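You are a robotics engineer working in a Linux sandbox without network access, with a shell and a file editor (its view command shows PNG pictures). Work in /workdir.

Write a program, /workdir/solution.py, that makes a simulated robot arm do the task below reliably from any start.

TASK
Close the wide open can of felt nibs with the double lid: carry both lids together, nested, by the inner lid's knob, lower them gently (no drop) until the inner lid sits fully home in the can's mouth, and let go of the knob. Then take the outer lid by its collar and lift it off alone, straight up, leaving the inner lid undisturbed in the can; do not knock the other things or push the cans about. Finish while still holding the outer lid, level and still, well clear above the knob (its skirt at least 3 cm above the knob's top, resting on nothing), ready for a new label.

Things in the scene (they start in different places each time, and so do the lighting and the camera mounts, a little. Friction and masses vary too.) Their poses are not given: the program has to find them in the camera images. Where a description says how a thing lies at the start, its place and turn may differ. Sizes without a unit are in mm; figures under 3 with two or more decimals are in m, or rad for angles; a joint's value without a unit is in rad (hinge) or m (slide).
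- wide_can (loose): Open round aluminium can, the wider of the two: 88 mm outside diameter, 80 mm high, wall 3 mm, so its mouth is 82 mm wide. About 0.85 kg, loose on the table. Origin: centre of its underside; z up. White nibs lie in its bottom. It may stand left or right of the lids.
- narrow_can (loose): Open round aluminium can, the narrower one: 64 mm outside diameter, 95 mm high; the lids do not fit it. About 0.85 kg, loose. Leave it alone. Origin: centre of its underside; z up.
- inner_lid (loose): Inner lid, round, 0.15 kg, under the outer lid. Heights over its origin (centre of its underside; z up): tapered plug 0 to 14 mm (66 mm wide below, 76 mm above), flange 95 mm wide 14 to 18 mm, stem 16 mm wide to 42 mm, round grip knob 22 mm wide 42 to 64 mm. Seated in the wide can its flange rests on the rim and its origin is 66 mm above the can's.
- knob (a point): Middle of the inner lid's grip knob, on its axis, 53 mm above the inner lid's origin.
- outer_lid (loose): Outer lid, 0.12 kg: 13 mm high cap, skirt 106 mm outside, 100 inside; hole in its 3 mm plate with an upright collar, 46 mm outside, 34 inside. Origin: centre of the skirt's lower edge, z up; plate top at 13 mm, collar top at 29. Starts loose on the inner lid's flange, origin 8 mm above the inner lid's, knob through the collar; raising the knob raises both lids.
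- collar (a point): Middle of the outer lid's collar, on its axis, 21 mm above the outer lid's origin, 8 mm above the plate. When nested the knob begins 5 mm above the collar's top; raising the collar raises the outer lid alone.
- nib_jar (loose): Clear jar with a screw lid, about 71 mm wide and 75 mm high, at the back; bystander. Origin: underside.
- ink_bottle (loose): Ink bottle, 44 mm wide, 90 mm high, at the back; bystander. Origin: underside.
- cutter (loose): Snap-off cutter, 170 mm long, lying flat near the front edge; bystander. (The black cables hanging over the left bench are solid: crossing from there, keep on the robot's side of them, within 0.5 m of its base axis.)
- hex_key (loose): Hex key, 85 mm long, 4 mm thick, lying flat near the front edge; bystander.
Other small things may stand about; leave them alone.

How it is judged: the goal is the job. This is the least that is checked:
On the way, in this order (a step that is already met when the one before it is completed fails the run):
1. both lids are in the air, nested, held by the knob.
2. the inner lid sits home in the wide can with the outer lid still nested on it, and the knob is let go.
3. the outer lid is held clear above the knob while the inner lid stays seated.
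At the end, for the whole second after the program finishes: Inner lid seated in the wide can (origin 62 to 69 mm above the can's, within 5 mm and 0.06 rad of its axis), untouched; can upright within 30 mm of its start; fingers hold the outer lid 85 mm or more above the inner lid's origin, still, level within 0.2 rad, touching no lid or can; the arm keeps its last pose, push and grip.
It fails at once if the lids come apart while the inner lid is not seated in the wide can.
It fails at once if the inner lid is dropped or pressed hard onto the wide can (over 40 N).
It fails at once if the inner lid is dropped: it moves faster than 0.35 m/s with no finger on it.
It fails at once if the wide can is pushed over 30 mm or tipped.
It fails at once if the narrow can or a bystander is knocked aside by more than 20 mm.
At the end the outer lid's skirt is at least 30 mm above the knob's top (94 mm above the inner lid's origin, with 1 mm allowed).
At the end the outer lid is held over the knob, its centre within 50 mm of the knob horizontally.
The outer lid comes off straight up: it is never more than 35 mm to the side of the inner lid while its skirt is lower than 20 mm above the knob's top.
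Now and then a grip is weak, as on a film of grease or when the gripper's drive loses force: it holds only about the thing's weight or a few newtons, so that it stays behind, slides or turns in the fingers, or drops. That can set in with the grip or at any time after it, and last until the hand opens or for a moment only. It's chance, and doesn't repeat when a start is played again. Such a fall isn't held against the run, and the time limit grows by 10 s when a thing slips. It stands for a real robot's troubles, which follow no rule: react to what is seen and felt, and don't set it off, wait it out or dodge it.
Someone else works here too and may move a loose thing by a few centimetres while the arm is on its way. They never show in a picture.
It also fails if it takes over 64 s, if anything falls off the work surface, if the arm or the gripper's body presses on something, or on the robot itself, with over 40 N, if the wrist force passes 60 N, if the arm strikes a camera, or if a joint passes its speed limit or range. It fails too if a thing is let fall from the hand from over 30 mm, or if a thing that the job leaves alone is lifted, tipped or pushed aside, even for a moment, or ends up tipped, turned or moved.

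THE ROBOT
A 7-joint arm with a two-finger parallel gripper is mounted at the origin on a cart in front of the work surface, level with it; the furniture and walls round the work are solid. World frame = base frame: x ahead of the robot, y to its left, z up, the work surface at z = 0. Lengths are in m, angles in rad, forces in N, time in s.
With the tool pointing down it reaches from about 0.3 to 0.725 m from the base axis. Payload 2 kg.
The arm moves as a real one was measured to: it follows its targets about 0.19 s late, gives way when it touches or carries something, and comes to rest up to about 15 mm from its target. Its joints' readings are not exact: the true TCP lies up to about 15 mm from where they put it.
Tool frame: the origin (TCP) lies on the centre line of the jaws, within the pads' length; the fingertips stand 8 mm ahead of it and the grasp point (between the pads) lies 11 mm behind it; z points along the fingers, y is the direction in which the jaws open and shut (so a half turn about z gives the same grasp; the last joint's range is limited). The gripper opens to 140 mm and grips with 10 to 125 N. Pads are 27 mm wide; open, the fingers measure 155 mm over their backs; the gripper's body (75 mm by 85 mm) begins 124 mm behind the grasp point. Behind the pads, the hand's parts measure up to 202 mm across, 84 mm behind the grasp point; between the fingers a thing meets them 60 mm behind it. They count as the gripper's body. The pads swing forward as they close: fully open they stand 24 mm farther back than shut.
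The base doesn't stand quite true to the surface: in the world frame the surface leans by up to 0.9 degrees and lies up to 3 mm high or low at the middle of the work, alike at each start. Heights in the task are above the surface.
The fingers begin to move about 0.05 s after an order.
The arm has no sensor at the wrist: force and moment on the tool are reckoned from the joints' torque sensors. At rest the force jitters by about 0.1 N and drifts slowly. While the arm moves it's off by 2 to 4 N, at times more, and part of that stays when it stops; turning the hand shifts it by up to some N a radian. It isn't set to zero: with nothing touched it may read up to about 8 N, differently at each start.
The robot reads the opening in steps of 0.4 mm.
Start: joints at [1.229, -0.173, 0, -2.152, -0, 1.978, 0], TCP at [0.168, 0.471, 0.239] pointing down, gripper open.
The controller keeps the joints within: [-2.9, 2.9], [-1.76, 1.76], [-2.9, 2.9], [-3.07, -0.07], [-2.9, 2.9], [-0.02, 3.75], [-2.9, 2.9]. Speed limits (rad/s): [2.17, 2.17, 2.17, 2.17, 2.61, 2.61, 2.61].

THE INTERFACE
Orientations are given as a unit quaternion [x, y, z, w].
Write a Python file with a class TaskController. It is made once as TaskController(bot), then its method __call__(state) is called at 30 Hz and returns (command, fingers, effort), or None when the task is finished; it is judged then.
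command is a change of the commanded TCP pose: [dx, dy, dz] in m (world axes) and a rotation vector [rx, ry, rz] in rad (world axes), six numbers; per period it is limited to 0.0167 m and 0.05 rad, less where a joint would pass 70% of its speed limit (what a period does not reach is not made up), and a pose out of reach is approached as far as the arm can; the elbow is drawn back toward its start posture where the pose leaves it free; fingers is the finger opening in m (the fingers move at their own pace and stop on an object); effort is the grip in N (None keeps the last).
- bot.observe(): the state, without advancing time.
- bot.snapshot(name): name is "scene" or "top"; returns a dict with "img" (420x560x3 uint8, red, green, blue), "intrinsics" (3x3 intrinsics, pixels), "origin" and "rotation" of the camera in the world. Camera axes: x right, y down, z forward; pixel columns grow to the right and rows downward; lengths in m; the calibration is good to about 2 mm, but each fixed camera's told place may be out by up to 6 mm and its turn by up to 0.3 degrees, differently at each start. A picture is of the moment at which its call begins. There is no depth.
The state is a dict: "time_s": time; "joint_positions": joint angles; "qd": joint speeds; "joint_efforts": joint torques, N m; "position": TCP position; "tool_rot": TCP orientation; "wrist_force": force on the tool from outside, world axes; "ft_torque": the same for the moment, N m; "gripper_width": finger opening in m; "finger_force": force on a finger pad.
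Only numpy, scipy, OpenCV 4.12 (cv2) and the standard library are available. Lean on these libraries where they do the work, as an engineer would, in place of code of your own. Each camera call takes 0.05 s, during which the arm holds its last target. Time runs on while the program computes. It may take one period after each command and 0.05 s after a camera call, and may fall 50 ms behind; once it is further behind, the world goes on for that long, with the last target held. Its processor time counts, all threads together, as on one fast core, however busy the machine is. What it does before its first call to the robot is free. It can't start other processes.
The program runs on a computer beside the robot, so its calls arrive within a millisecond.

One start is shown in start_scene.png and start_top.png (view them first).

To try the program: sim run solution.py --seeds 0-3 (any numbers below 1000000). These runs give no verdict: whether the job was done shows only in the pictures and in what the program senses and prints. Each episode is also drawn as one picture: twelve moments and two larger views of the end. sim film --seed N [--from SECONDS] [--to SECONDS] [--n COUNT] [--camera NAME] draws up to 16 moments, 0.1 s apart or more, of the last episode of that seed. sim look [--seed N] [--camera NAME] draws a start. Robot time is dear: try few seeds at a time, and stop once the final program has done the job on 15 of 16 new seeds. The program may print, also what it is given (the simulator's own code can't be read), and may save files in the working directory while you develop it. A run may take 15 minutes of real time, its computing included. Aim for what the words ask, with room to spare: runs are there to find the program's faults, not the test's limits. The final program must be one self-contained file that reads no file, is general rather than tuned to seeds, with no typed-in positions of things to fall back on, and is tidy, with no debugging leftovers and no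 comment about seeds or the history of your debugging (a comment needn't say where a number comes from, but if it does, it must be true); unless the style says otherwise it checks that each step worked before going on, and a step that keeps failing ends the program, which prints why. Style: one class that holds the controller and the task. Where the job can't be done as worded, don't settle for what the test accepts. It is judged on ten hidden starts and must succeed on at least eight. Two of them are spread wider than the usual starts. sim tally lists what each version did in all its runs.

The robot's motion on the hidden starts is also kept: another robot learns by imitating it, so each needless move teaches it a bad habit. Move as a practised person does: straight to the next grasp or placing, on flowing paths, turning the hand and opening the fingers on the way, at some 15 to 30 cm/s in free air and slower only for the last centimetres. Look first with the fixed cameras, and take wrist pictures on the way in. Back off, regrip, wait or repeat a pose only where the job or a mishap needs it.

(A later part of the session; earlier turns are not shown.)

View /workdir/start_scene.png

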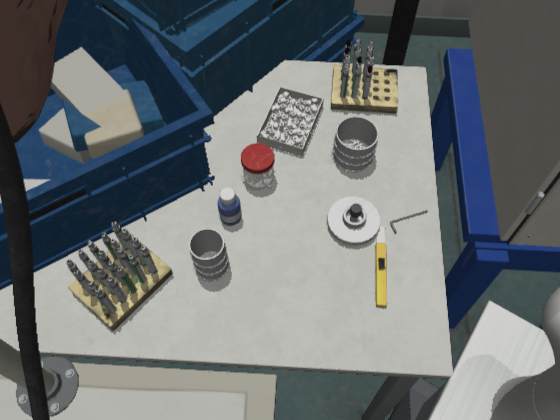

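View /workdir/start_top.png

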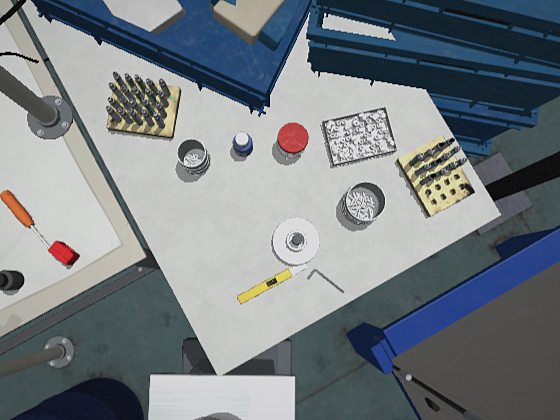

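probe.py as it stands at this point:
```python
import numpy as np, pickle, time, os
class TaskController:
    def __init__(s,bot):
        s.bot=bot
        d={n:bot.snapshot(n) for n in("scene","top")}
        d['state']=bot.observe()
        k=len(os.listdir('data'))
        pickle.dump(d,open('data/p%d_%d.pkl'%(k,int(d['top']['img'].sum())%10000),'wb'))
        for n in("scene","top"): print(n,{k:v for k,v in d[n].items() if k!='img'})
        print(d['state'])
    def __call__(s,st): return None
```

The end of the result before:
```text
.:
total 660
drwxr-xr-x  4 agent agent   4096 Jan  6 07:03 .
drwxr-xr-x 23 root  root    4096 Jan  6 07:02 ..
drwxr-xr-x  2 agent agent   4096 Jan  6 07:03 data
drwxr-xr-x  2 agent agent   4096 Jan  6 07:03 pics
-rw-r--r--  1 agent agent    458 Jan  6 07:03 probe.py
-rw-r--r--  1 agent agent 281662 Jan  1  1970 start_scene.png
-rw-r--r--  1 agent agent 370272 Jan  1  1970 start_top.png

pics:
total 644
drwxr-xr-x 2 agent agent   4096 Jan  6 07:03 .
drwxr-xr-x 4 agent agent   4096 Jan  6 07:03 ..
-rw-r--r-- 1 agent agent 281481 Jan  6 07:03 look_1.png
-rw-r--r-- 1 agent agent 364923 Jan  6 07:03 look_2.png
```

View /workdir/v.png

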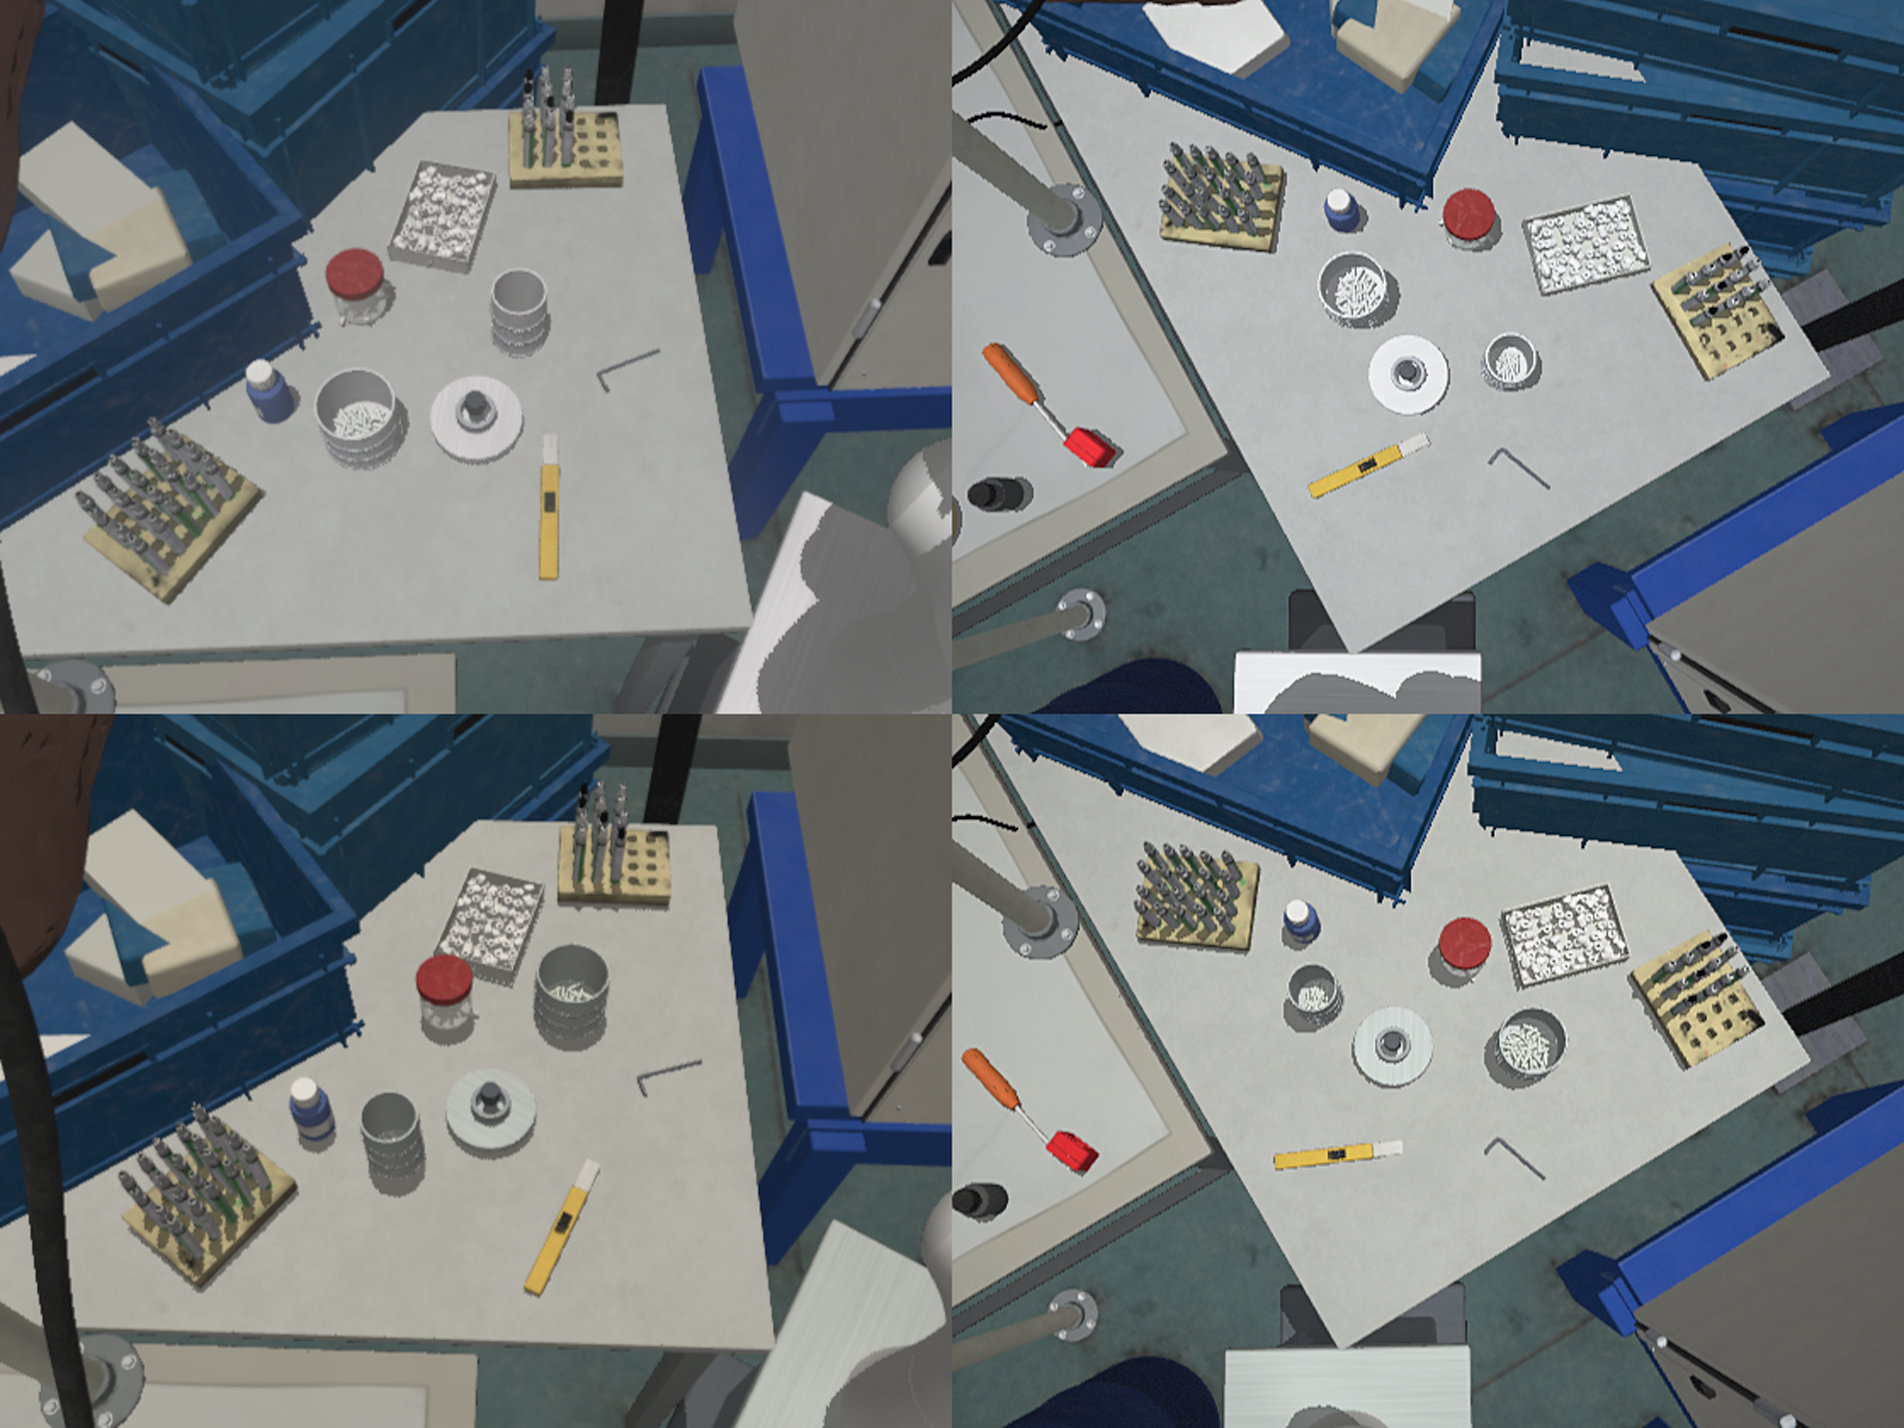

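```bash
cd /workdir; cat > util.py <<'E'
import numpy as np, cv2, pickle
from scipy.spatial.transform import Rotation as R
def proj(c,P):
    p=(np.asarray(P)-c['origin'])@R.from_quat(c['rotation']).as_matrix()
    q=p@c['intrinsics'].T
    return q[...,:2]/q[...,2:]
def back(c,uv,z):
    d=R.from_quat(c['rotation']).apply(np.linalg.inv(c['intrinsics'])@[uv[0],uv[1],1])
    return c['origin']+d*(z-c['origin'][2])/d[2]
def crop(c,P,h=50,s=5):
    u=proj(c,P); M=np.array([[s,0,h*s-u[0]*s],[0,s,h*s-u[1]*s]])
    return cv2.warpAffine(c['img'][...,::-1].copy(),M,(2*h*s,2*h*s),flags=cv2.INTER_CUBIC),M
E
python3 -c "
from util import *
d=pickle.load(open('data/p0_2989.pkl','rb'))
f=1.7
L=back(d['top'],((1408-952)/f,374/f),.021);print(L,back(d['scene'],(476/f,417/f),.021))
C=back(d['top'],((1352-952)/f,287/f),.08);print(C,back(d['scene'],(355/f,404/f),.08))
for u in [(1220,200),(1590,245),(1710,310),(1352,650),(1825,375),(1420,205)]: print(back(d['top'],((u[0]-952)/f,u[1]/f),0))
cv2.imwrite('v.png',np.vstack([np.hstack([crop(d[n],P,40,8)[0] for P in (L,C)]) for n in('scene','top')]))
"
```

View /workdir/v.png

```text
[ 0.51403957 -0.06132979  0.021     ] [ 0.50302634 -0.05979491  0.021     ]
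[0.61917396 0.01034948 0.08      ] [0.61126927 0.01197605 0.08      ]
[0.75756801 0.20003823 0.        ]
[ 0.69622922 -0.31027243  0.        ]
[ 0.60600453 -0.47237149  0.        ]
[0.15623052 0.0093385  0.        ]
[ 0.51728094 -0.62494358  0.        ]
[ 0.75184945 -0.07613074  0.        ]
```

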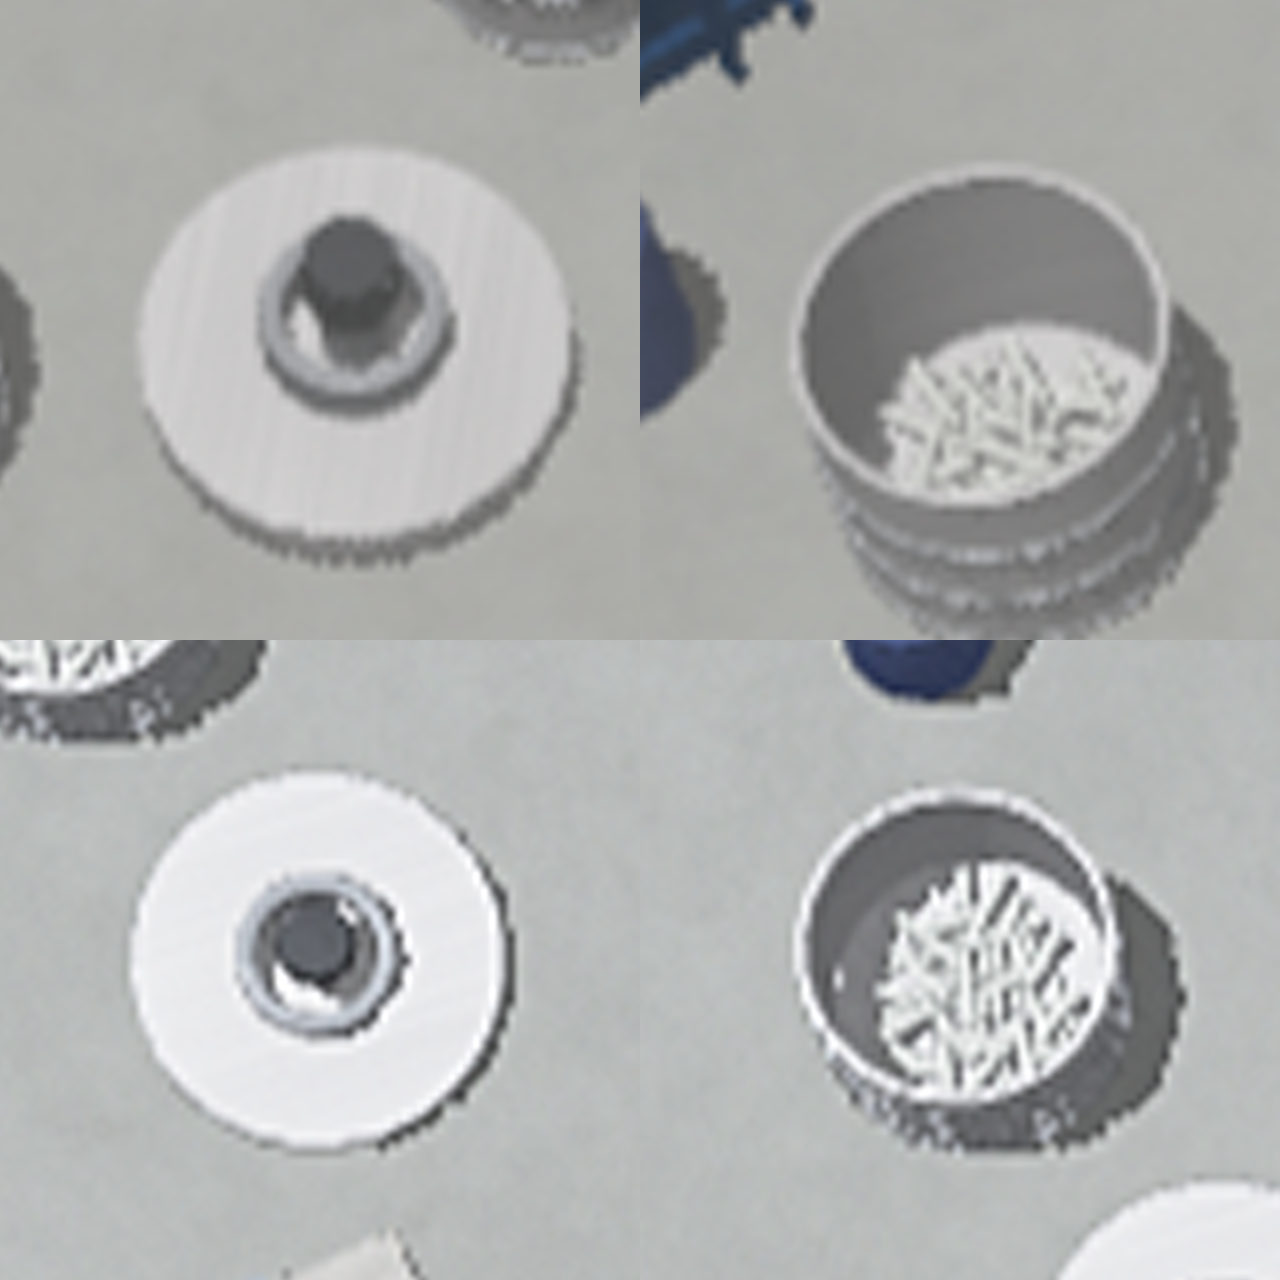

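```bash
cd /workdir; cat > probe2.py <<'E'
import numpy as np, pickle
from scipy.spatial.transform import Rotation as R
def down(a): return R.from_euler('z',a-np.pi/2)*R.from_euler('y',np.pi)
class TaskController:
    def __init__(s,bot):
        s.bot=bot; st=bot.observe(); s.st=st
        s.p=np.array(st['position']); s.r=R.from_quat(st['tool_rot']); s.log=[]; s.pics=[]
        s.g=s.run(); s.w=.06
    def snap(s):
        d={'state':s.bot.observe()}
        for n in('scene','top'): d[n]=s.bot.snapshot(n)
        s.pics.append(d)
    def go(s,p,a,T,snaps=0):
        p0,r0=s.p.copy(),s.r; rv=(down(a)*r0.inv()).as_rotvec(); n=int(T*30)
        for i in range(1,n+1):
            u=i/n; u=u*u*(3-2*u)
            q=p0+(np.array(p)-p0)*u; r=R.from_rotvec(rv*u)*r0
            c=np.r_[q-s.p,(r*s.r.inv()).as_rotvec()]; s.p,s.r=q,r
            if snaps and i%snaps==0: s.snap()
            yield c
    def wait(s,T):
        for i in range(int(T*30)): yield np.zeros(6)
    def run(s):
        print(s.r.as_matrix(),down(np.radians(-19.6)).as_matrix())
        s.snap()
        A=np.radians
        yield from s.go([.508,-.06,.14],A(35),2.7,15)
        yield from s.wait(1); s.snap()
        yield from s.go([.508,-.06,.095],A(35),.7)
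        yield from s.wait(1); s.snap()
        for a in (0,-45,-90):
            yield from s.go([.508,-.06,.095],A(a),1)
            yield from s.wait(.6); s.snap()
        yield from s.go([.508,-.06,.17],A(-90),.7)
        yield from s.go([.615,.01,.17],A(-90),1)
        yield from s.wait(.8); s.snap()
        yield from s.go([.615,.01,.17],A(35),2.2)
        yield from s.wait(.8); s.snap()
    def __call__(s,st):
        s.st=st; s.log.append((st,s.p.copy(),s.r.as_quat()))
        try: return next(s.g),s.w,30
        except StopIteration:
            pickle.dump((s.log,s.pics),open('m0.pkl','wb')); return None
E
sim run probe2.py --seeds 0; python3 -c "
from util import *
log,pics=pickle.load(open('m0.pkl','rb'))
for st,p,q in log[::8]: print('%.2f'%st['time_s'],np.round(p*1e3,1),np.round((st['position']-p)*1e3,1),np.round(np.degrees((R.from_quat(st['tool_rot'])*R.from_quat(q).inv()).as_rotvec()),1),np.round(st['wrist_force'],1),round(st['gripper_width'],4),np.round(st['joint_positions'][6],2))
ims=[np.vstack([crop(d[n],d['state']['position'],80,2)[0] for n in('scene','top')]) for d in pics[1:]]
print(len(ims))
cv2.imwrite('v.png',np.vstack([np.hstack(ims[:6]),np.hstack(ims[6:12])]))
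"
```

View /workdir/v.png

```text
seed 0: ran (18.3 s)
  peaks (forces smoothed over 0.04 s; joint_speed as a share of its limit): {'wrist_N': 3.1, 'joint_speed': 0.56}
  printed:
    [[ 3.35195821e-01  9.42148467e-01 -1.64131353e-04]
     [ 9.42148346e-01 -3.35195861e-01 -4.79129862e-04]
     [-5.06427615e-04  5.96624484e-06 -9.99999872e-01]] [[ 3.35451570e-01  9.42057453e-01 -4.10809691e-17]
     [ 9.42057453e-01 -3.35451570e-01 -1.15368764e-16]
     [-1.22464680e-16  0.00000000e+00 -1.00000000e+00]]
seed 0 drawn, picture: /workdir/pics/film_3_0.png
1 run
0.00 [167.6 471.1 238.9] [0. 0. 0.] [0. 0. 0.] [ 2.9  3.6 -5.9] 0.14 0.0
0.37 [176.9 456.6 236.2] [-8.8 13.9  2.2] [-0.1  0.  -1.5] [ 1.7  3.5 -5.5] 0.0885 -0.0
0.73 [202.2 417.1 228.9] [-12.2  22.9  -0.2] [-1.1  0.9 -3.1] [ 3.3  5.8 -8.4] 0.06 -0.11
1.00 [239.5 358.9 218. ] [-26.9  46.9   6. ] [-1.3  0.9 -5.4] [ 0.   6.8 -6.8] 0.06 -0.23
1.37 [285.  287.9 204.8] [-15.9  33.1   5.1] [-1.2  1.2 -5.6] [ 0.3  5.1 -7.1] 0.06 -0.52
1.63 [334.6 210.5 190.4] [-32.7  56.1   9.7] [-1.3  0.9 -7. ] [-0.8  5.7 -6.2] 0.06 -0.74
2.00 [384.5 132.6 175.9] [-23.2  34.3   6.8] [-0.5  1.3 -6.4] [-2.5  5.7 -7.9] 0.06 -1.12
2.27 [430.7  60.5 162.5] [-38.1  52.9  10.1] [ 0.5  0.8 -6.5] [-5.2  5.3 -5.6] 0.06 -1.38
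2.63 [4.693e+02 4.000e-01 1.512e+02] [-30.5  28.7   6. ] [ 0.4  0.3 -4.7] [-3.1  4.  -6.4] 0.06 -1.74
2.90 [496.3 -41.8 143.4] [-29.6  31.    6.8] [ 0.6  0.1 -3.8] [-3.4  3.9 -6.1] 0.06 -1.97
3.27 [507.8 -59.8 140. ] [-15.3   6.9   1.3] [ 0.   0.4 -1.8] [-5.   3.2 -4.7] 0.06 -2.19
3.53 [508. -60. 140.] [-8.7 -1.  -0.9] [-0.3  0.6 -0.8] [-7.   4.7 -5.6] 0.06 -2.24
3.80 [508. -60. 140.] [-7.8 -1.1 -1.2] [-0.5  0.7 -0.6] [-6.9  3.6 -6.5] 0.06 -2.24
4.07 [508. -60. 140.] [-7.8 -1.3 -0.9] [-0.5  0.6 -0.6] [-7.   4.1 -6.3] 0.06 -2.25
4.43 [508.  -60.  139.7] [-7.8 -1.6 -0.6] [-0.6  0.6 -0.6] [-6.5  4.2 -6.9] 0.06 -2.25
4.70 [508.  -60.  122.3] [-7.1 -1.6 14.8] [-0.6  0.6 -0.6] [-6.5  3.6 -4.8] 0.06 -2.26
4.97 [508.  -60.   99.3] [-3.9 -2.1 19.6] [-0.6  0.6 -0.6] [-5.5  2.2 -5.5] 0.06 -2.27
5.23 [508. -60.  95.] [-4.4 -2.8  2. ] [-0.9  1.1 -0.6] [-4.8  1.6 -4.3] 0.06 -2.28
5.50 [508. -60.  95.] [-3.8 -3.2 -0.7] [-0.9  1.1 -0.6] [-4.7  1.9 -5.1] 0.06 -2.28
5.77 [508. -60.  95.] [-3.7 -3.1 -0.8] [-0.8  1.  -0.6] [-4.8  1.8 -5.2] 0.06 -2.28
6.03 [508. -60.  95.] [-3.7 -2.9 -1. ] [-0.8  1.  -0.6] [-4.5  1.9 -5.3] 0.06 -2.28
6.40 [508. -60.  95.] [-3.7 -2.9 -1.1] [-0.7  1.1  3. ] [-4.1  2.1 -5.5] 0.06 -2.28
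6.67 [508. -60.  95.] [-3.9 -4.2 -1.2] [-0.5  1.1  9.6] [-3.9  4.6 -5.4] 0.06 -2.19
6.93 [508. -60.  95.] [-3.7 -3.7 -1.2] [-0.4  1.  10.3] [-2.7  4.6 -5.1] 0.06 -1.98
7.20 [508. -60.  95.] [-3.4 -3.3 -1.2] [-0.5  1.   5.2] [-0.7  5.9 -5.9] 0.06 -1.78
7.47 [508. -60.  95.] [-3.4 -3.2 -1.3] [-0.5  1.   1.4] [ 0.5  2.9 -7.1] 0.06 -1.71
7.73 [508. -60.  95.] [-3.4 -3.3 -1.3] [-0.4  1.   1. ] [ 1.2  4.2 -6.9] 0.06 -1.7
8.10 [508. -60.  95.] [-3.4 -3.3 -1.4] [-0.4  1.   5.1] [ 1.8  5.  -6.6] 0.06 -1.7
8.37 [508. -60.  95.] [-3.3 -3.3 -1.4] [-0.3  1.  12.2] [ 0.6  3.  -5.5] 0.06 -1.55
8.63 [508. -60.  95.] [-3.2 -3.  -1.4] [-0.3  1.  13. ] [ 1.5  3.2 -6.6] 0.06 -1.27
8.90 [508. -60.  95.] [-3.  -2.7 -1.3] [-0.3  0.9  6.3] [ 3.8  3.  -6.6] 0.06 -1.01
9.17 [508. -60.  95.] [-3.  -2.6 -1.4] [-0.3  0.9  1.5] [ 3.4  1.6 -6.1] 0.06 -0.93
9.43 [508. -60.  95.] [-3.  -2.8 -1.4] [-0.3  0.9  1. ] [ 3.7  1.6 -5.6] 0.06 -0.92
9.80 [508. -60.  95.] [-3.  -2.8 -1.4] [-0.3  0.9  5.1] [ 4.2  1.2 -5.4] 0.06 -0.91
10.07 [508. -60.  95.] [-3.  -2.9 -1.4] [-0.2  0.9 12.1] [ 5.6  2.  -6. ] 0.06 -0.76
10.33 [508. -60.  95.] [-2.9 -2.6 -1.4] [-0.2  0.9 12.9] [ 7.2  0.2 -5.6] 0.06 -0.48
10.60 [508. -60.  95.] [-2.9 -2.3 -1.4] [-0.2  0.9  6.3] [ 7.7 -1.7 -5.7] 0.06 -0.23
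10.87 [508. -60.  95.] [-2.9 -2.2 -1.4] [-0.3  0.9  1.5] [ 7.3 -1.9 -4.7] 0.06 -0.14
11.13 [508. -60.  95.] [-2.9 -2.4 -1.4] [-0.2  0.9  0.9] [ 7.4 -2.1 -6. ] 0.06 -0.13
11.50 [508.  -60.  109.9] [ -2.9  -2.3 -16.3] [-0.2  0.9  0.9] [ 6.9 -2.  -6.5] 0.06 -0.13
11.77 [508.  -60.  150.6] [  2.   -2.4 -40.4] [-0.2  0.2  0.8] [ 7.7 -2.1 -9.5] 0.06 -0.13
12.03 [508.3 -59.8 170. ] [  4.3  -2.1 -17.3] [-0.1 -0.4  0.8] [ 8.1 -2.6 -8.5] 0.06 -0.13
12.30 [531.1 -44.9 170. ] [-16.7 -14.   -2.3] [-0.1 -0.8  0.8] [ 5.8 -2.1 -7.9] 0.06 -0.12
12.57 [572.1 -18.  170. ] [-35.2 -23.1   0.7] [-0.3 -1.1  0.8] [ 6.7 -2.6 -6.2] 0.06 -0.09
12.83 [607.1   4.8 170. ] [-30.4 -17.8   0.6] [-0.2 -1.2  0.8] [ 7.9 -3.6 -5.6] 0.06 -0.03
13.10 [615.  10. 170.] [-8.2 -3.6 -2.6] [-0.  -0.9  0.8] [ 7.9 -1.2 -6.2] 0.06 -0.0
13.37 [615.  10. 170.] [-1.2 -1.9 -4.3] [ 0.  -0.6  0.8] [ 5.2 -3.5 -6.2] 0.06 0.0
13.63 [615.  10. 170.] [-0.8 -1.9 -3.2] [ 0.  -0.6  0.8] [ 5.  -3.  -6.8] 0.06 0.0
14.00 [615.  10. 170.] [-0.9 -1.8 -3.2] [ 0.  -0.6  0. ] [ 5.1 -2.4 -6.7] 0.06 0.0
14.27 [615.  10. 170.] [-0.9 -1.8 -3.2] [ 0.1 -0.6 -7. ] [ 4.9 -2.2 -6.5] 0.06 -0.02
14.53 [615.  10. 170.] [-0.9 -0.2 -3.2] [  0.1  -0.6 -12.6] [ 6.3 -2.1 -6. ] 0.06 -0.2
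14.80 [615.  10. 170.] [-0.9  2.5 -3.1] [  0.3  -0.6 -16.1] [ 6.8 -0.4 -6.4] 0.06 -0.49
15.07 [615.  10. 170.] [-0.9  3.1 -2.9] [  0.6  -0.5 -17.7] [ 3.7  1.  -6. ] 0.06 -0.86
15.33 [615.  10. 170.] [-1.1  3.3 -2.8] [  0.7  -0.5 -17.2] [ 1.5  3.1 -6.7] 0.06 -1.25
15.60 [615.  10. 170.] [-1.3  3.4 -2.6] [  0.7  -0.5 -14.7] [-0.1  2.3 -6.8] 0.06 -1.61
15.87 [615.  10. 170.] [-1.5  3.4 -2.8] [  0.7  -0.5 -10.3] [-4.   3.  -6.4] 0.06 -1.9
16.13 [615.  10. 170.] [-1.6  3.3 -2.8] [ 0.7 -0.5 -4. ] [-4.7  2.1 -6.6] 0.06 -2.08
16.40 [615.  10. 170.] [-1.6  3.3 -2.8] [ 0.7 -0.5 -1.4] [-5.4  1.1 -6. ] 0.06 -2.13
16.67 [615.  10. 170.] [-1.6  3.3 -2.8] [ 0.7 -0.5 -1.1] [-4.6  1.8 -6.3] 0.06 -2.13
12
```

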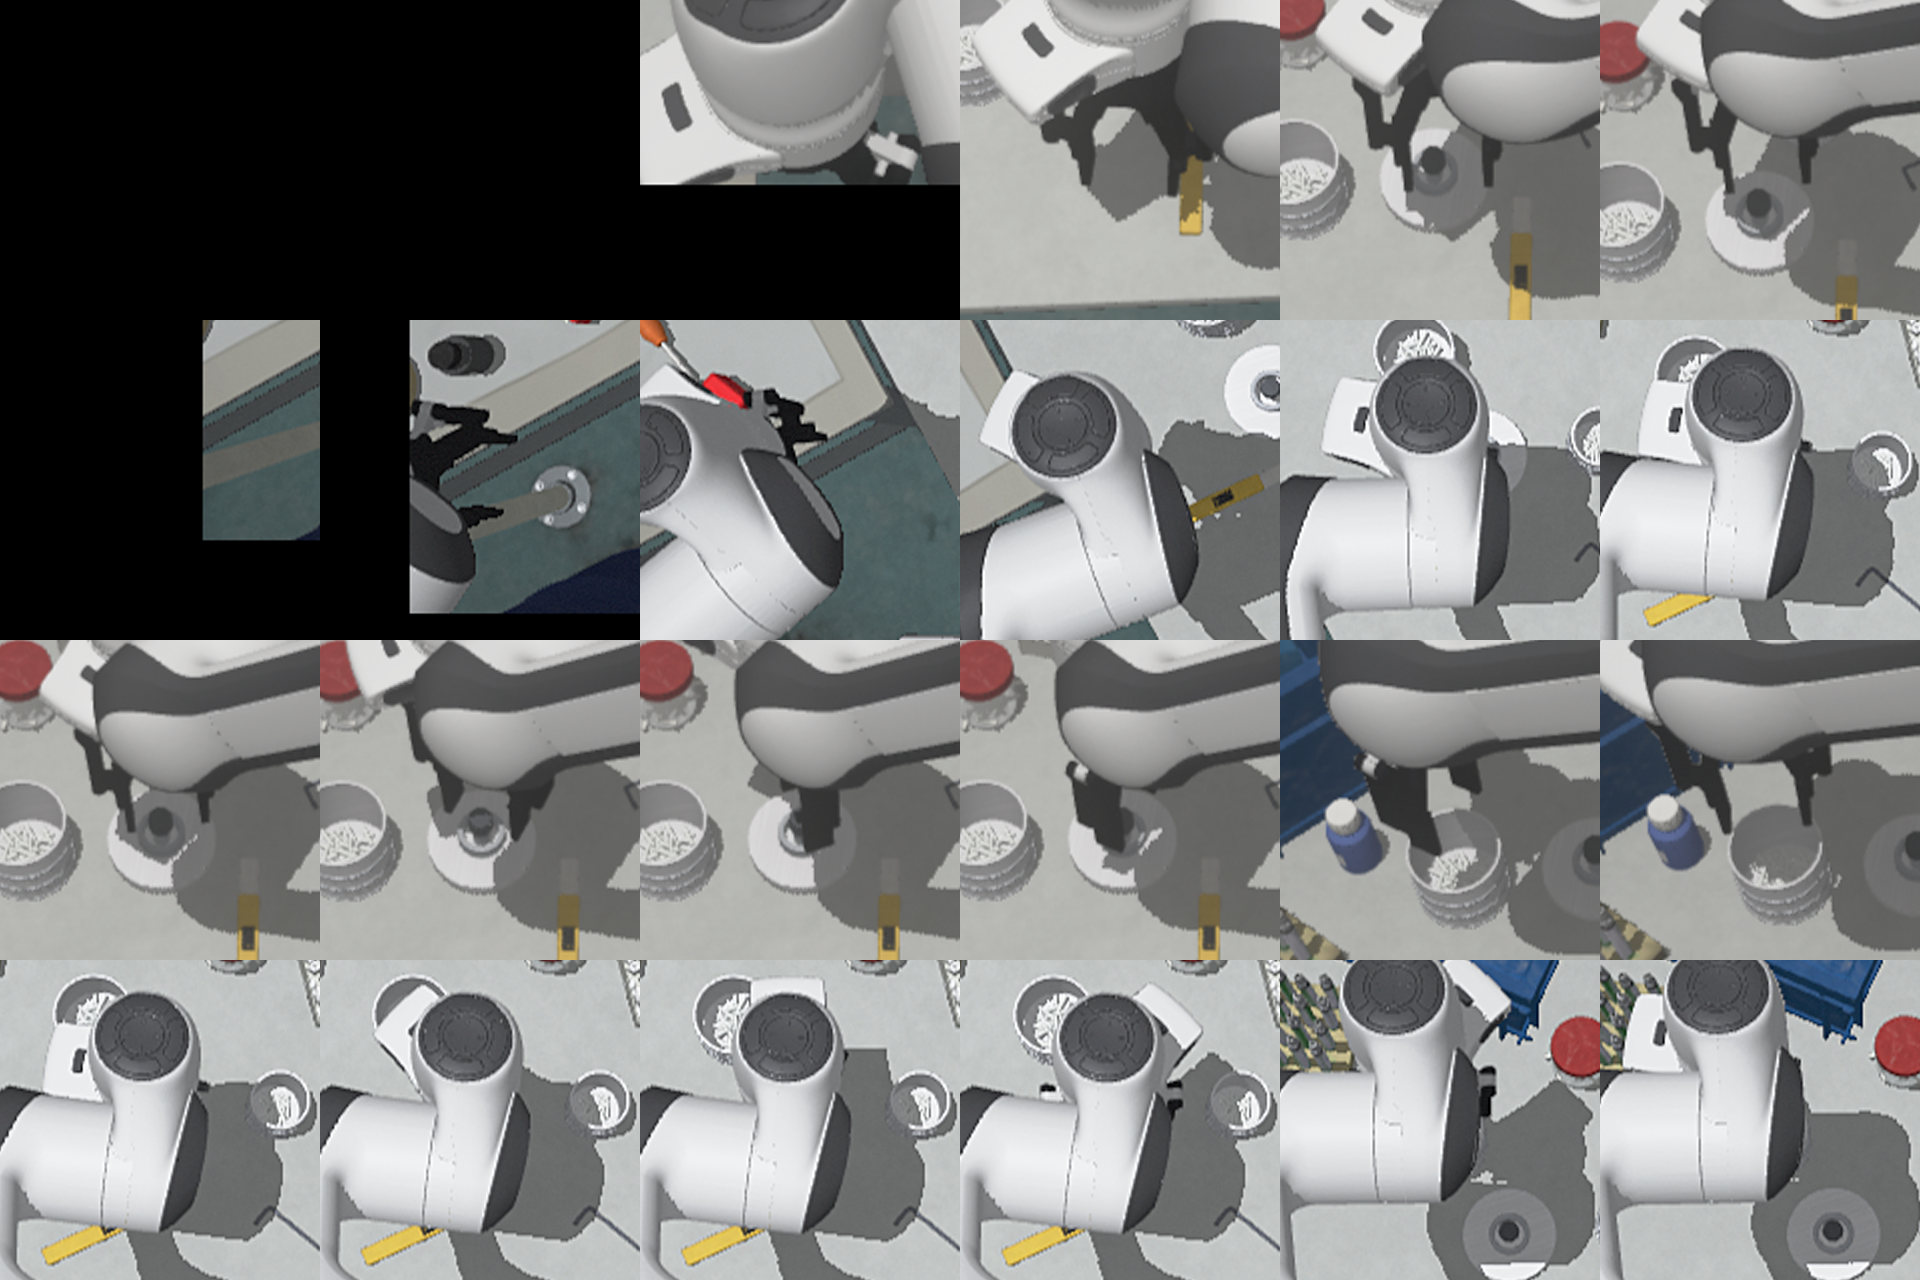

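```bash
cd /workdir; cat > t1.py <<'E'
from util import *
log,pics=pickle.load(open('m0.pkl','rb'))
ims=[]
for i in (4,6,7,8,10,12):
    d=pics[i]; st=d['state']; c=d['scene']
    im,M=crop(c,st['position'],40,8)
    Rm=R.from_quat(st['tool_rot']); w=st['gripper_width']/2
    for s in(-1,1):
        B=np.array([[x,s*(w+y),z] for x in(-.0135,.0135) for y in(0,.0075) for z in(.005,-.035)])
        u=proj(c,st['position']+Rm.apply(B))@M[:,:2].T+M[:,2]
        cv2.polylines(im,[cv2.convexHull(u.astype(np.int32))],True,(0,255,0),1)
    ims.append(im)
cv2.imwrite('v.png',np.vstack([np.hstack(ims[:3]),np.hstack(ims[3:])]))
from scipy.optimize import least_squares
from scipy.signal import lsim
t=np.array([l[0]['time_s'] for l in log]); T=np.arange(0,t[-1],.002)
cm=np.array([l[1] for l in log]); ms=np.array([l[0]['position'] for l in log])
yc=np.unwrap([R.from_quat(l[2]).as_euler('ZYX')[0] for l in log]); ym=np.unwrap([R.from_quat(l[0]['tool_rot']).as_euler('ZYX')[0] for l in log])
def model(p,c):
    u=np.interp(T-p[0],t,c)-c[0]
    y=lsim(([1],[p[1]*p[2],p[1]+p[2],1]),u,T)[1]
    return np.interp(t,T,y)+c[0]
for nm,c,m in(('yaw',yc,ym),('z',cm[:,2],ms[:,2]),('y',cm[:,1],ms[:,1])):
    k=t>3.5
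    r=least_squares(lambda p:(model(p,c)-m+p[3])[k]*100,[.05,.1,.03,0],bounds=([-.1,.001,.001,-1],[1,1,1,1]),diff_step=1e-2);print(nm,r.x,np.std(r.fun)/100)
k=(t>11.1)&(t<12.2)
for a,b,c in zip(t[k],cm[k],ms[k]): print('%.2f'%a,np.round(b*1e3,1),np.round(c*1e3,1))
E
python3 t1.py
```

View /workdir/v.png

```bash
cd /workdir; sim run probe.py --seeds 2-11 | grep -c ran; python3 -c "
import pickle,cv2,glob,numpy as np
r=[]
for f in sorted(glob.glob('data/*.pkl')):
    d=pickle.load(open(f,'rb')); r.append(d['scene']['img'][20:400,60:500,::-1])
cv2.imwrite('v2.png',np.vstack([np.hstack(r[i:i+4]) for i in (0,4,8)]))"
```

View /workdir/v2.png

```text
yaw [0.07015358 0.14543212 0.00101268 0.00236367] 0.010542938980238711
z [ 0.21375102  0.03149711  0.00100006 -0.00174402] 0.0009843153320574197
y [ 0.17353111  0.03137919  0.00100099 -0.00137723] 0.002232109709191501
11.13 [508. -60.  95.] [505.1 -62.4  93.6]
11.17 [508. -60.  95.] [505.1 -62.4  93.6]
11.20 [508. -60.  95.] [505.1 -62.4  93.6]
11.33 [508.  -60.   95.5] [505.1 -62.4  93.6]
11.37 [508.  -60.   96.9] [505.1 -62.4  93.5]
11.40 [508.  -60.   99.2] [505.1 -62.4  93.6]
11.43 [508.  -60.  102.1] [505.1 -62.4  93.6]
11.47 [508.  -60.  105.7] [505.1 -62.4  93.6]
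11.50 [508.  -60.  109.9] [505.1 -62.3  93.6]
11.53 [508.  -60.  114.4] [505.2 -62.3  93.8]
11.57 [508.  -60.  119.4] [505.6 -62.4  94.3]
11.60 [508.  -60.  124.5] [506.3 -62.4  95.3]
11.63 [508.  -60.  129.8] [507.3 -62.4  97. ]
11.67 [508.  -60.  135.2] [508.2 -62.4  99.3]
11.70 [508.  -60.  140.5] [508.9 -62.4 102.3]
11.73 [508.  -60.  145.6] [509.5 -62.4 105.9]
11.77 [508.  -60.  150.6] [510.  -62.4 110.2]
11.80 [508.  -60.  155.1] [510.6 -62.3 115.1]
11.83 [508.  -60.  159.3] [511.1 -62.2 120.3]
11.87 [508.  -60.  162.9] [511.5 -62.2 125.9]
11.90 [508.  -60.  165.8] [511.9 -62.1 131.5]
11.93 [508.  -60.  168.1] [512.2 -62.  137.2]
11.97 [508.  -60.  169.5] [512.4 -62.  142.8]
12.00 [508. -60. 170.] [512.6 -61.9 148. ]
12.03 [508.3 -59.8 170. ] [512.7 -61.8 152.7]
12.07 [509.4 -59.1 170. ] [512.7 -61.8 156.8]
12.10 [511. -58. 170.] [512.7 -61.7 160.2]
12.13 [513.2 -56.6 170. ] [512.6 -61.7 162.9]
12.17 [515.9 -54.8 170. ] [512.6 -61.5 164.8]
```

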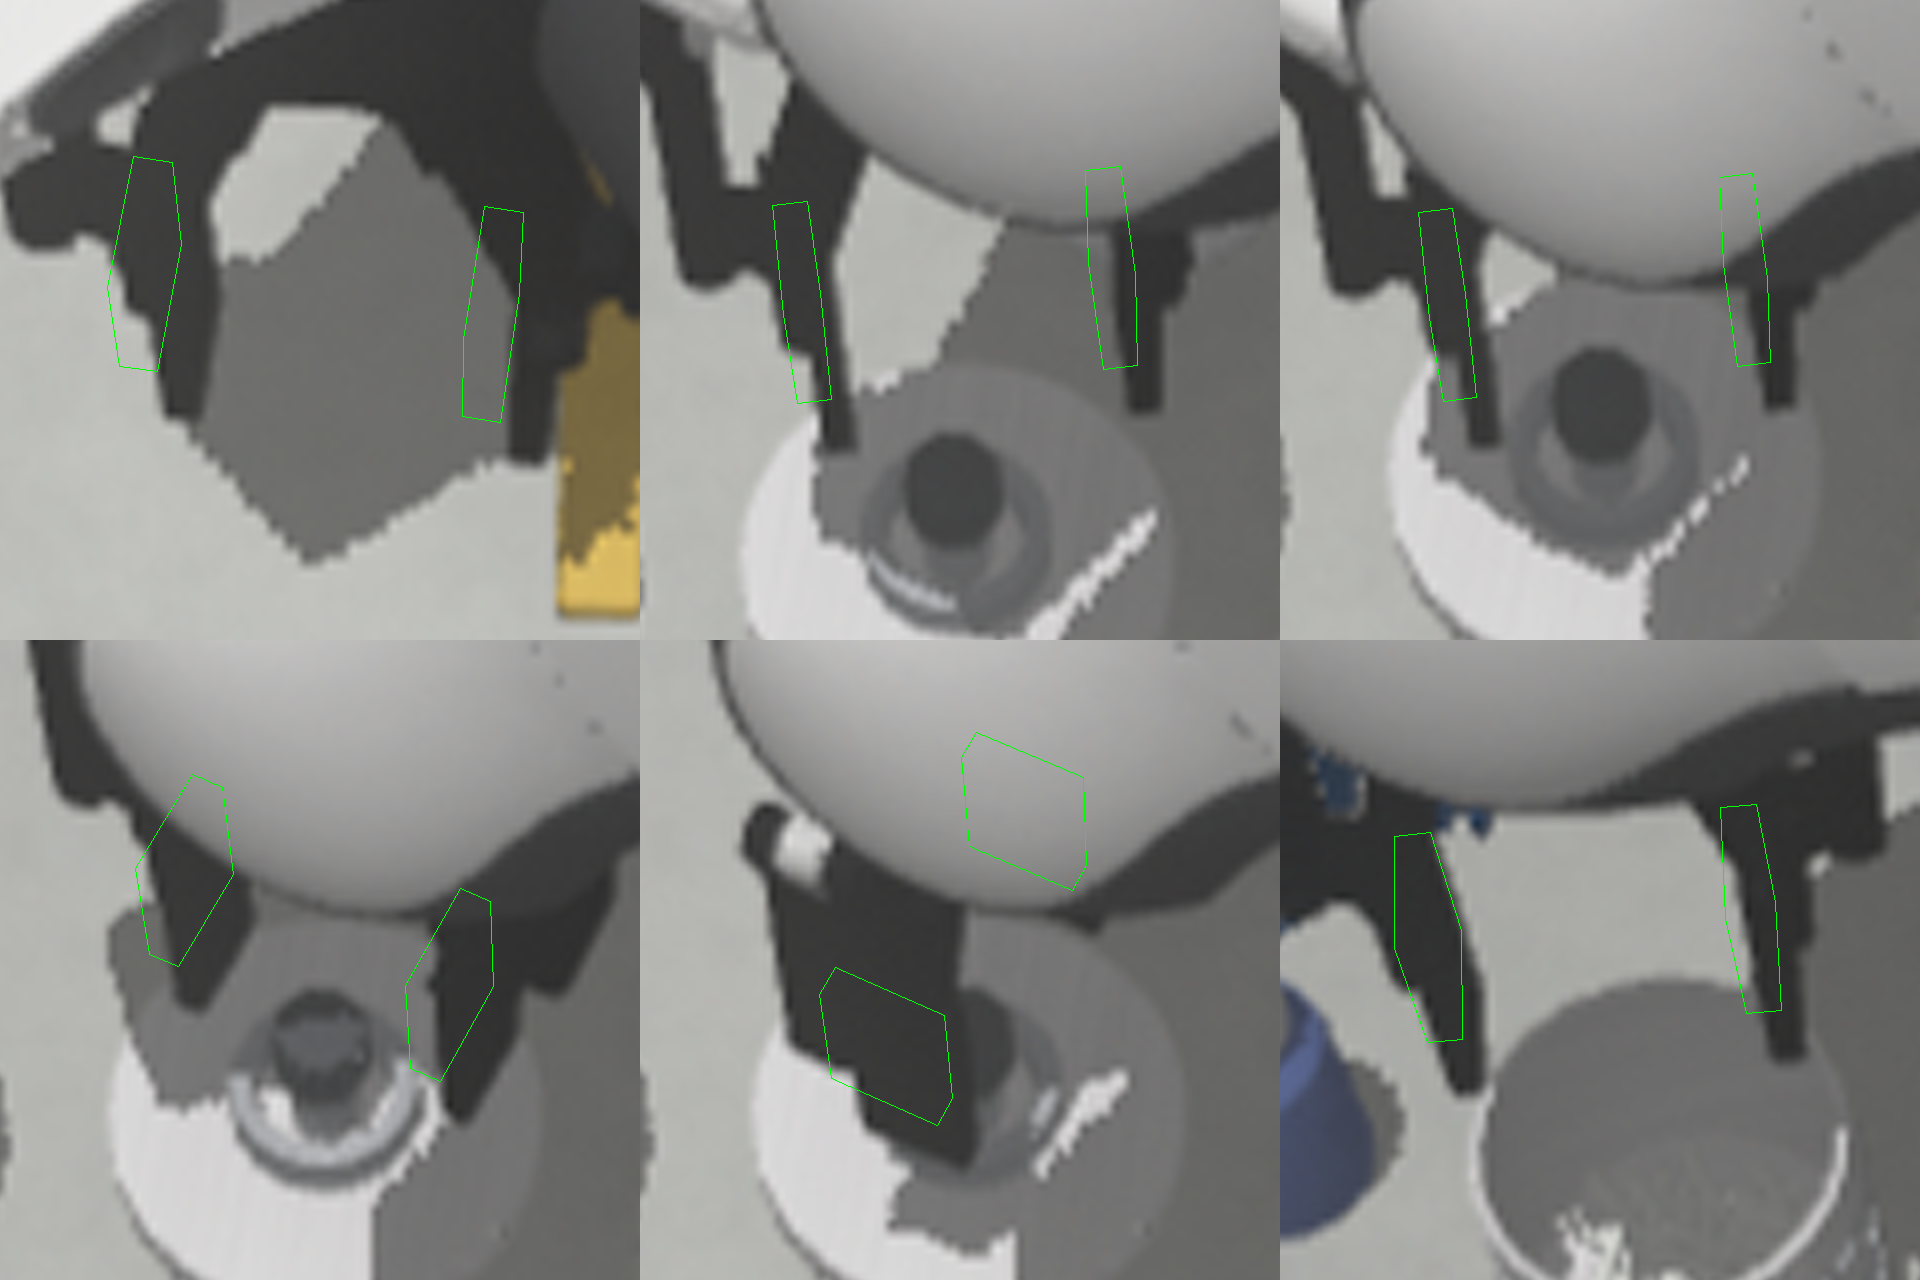

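```text
10
```

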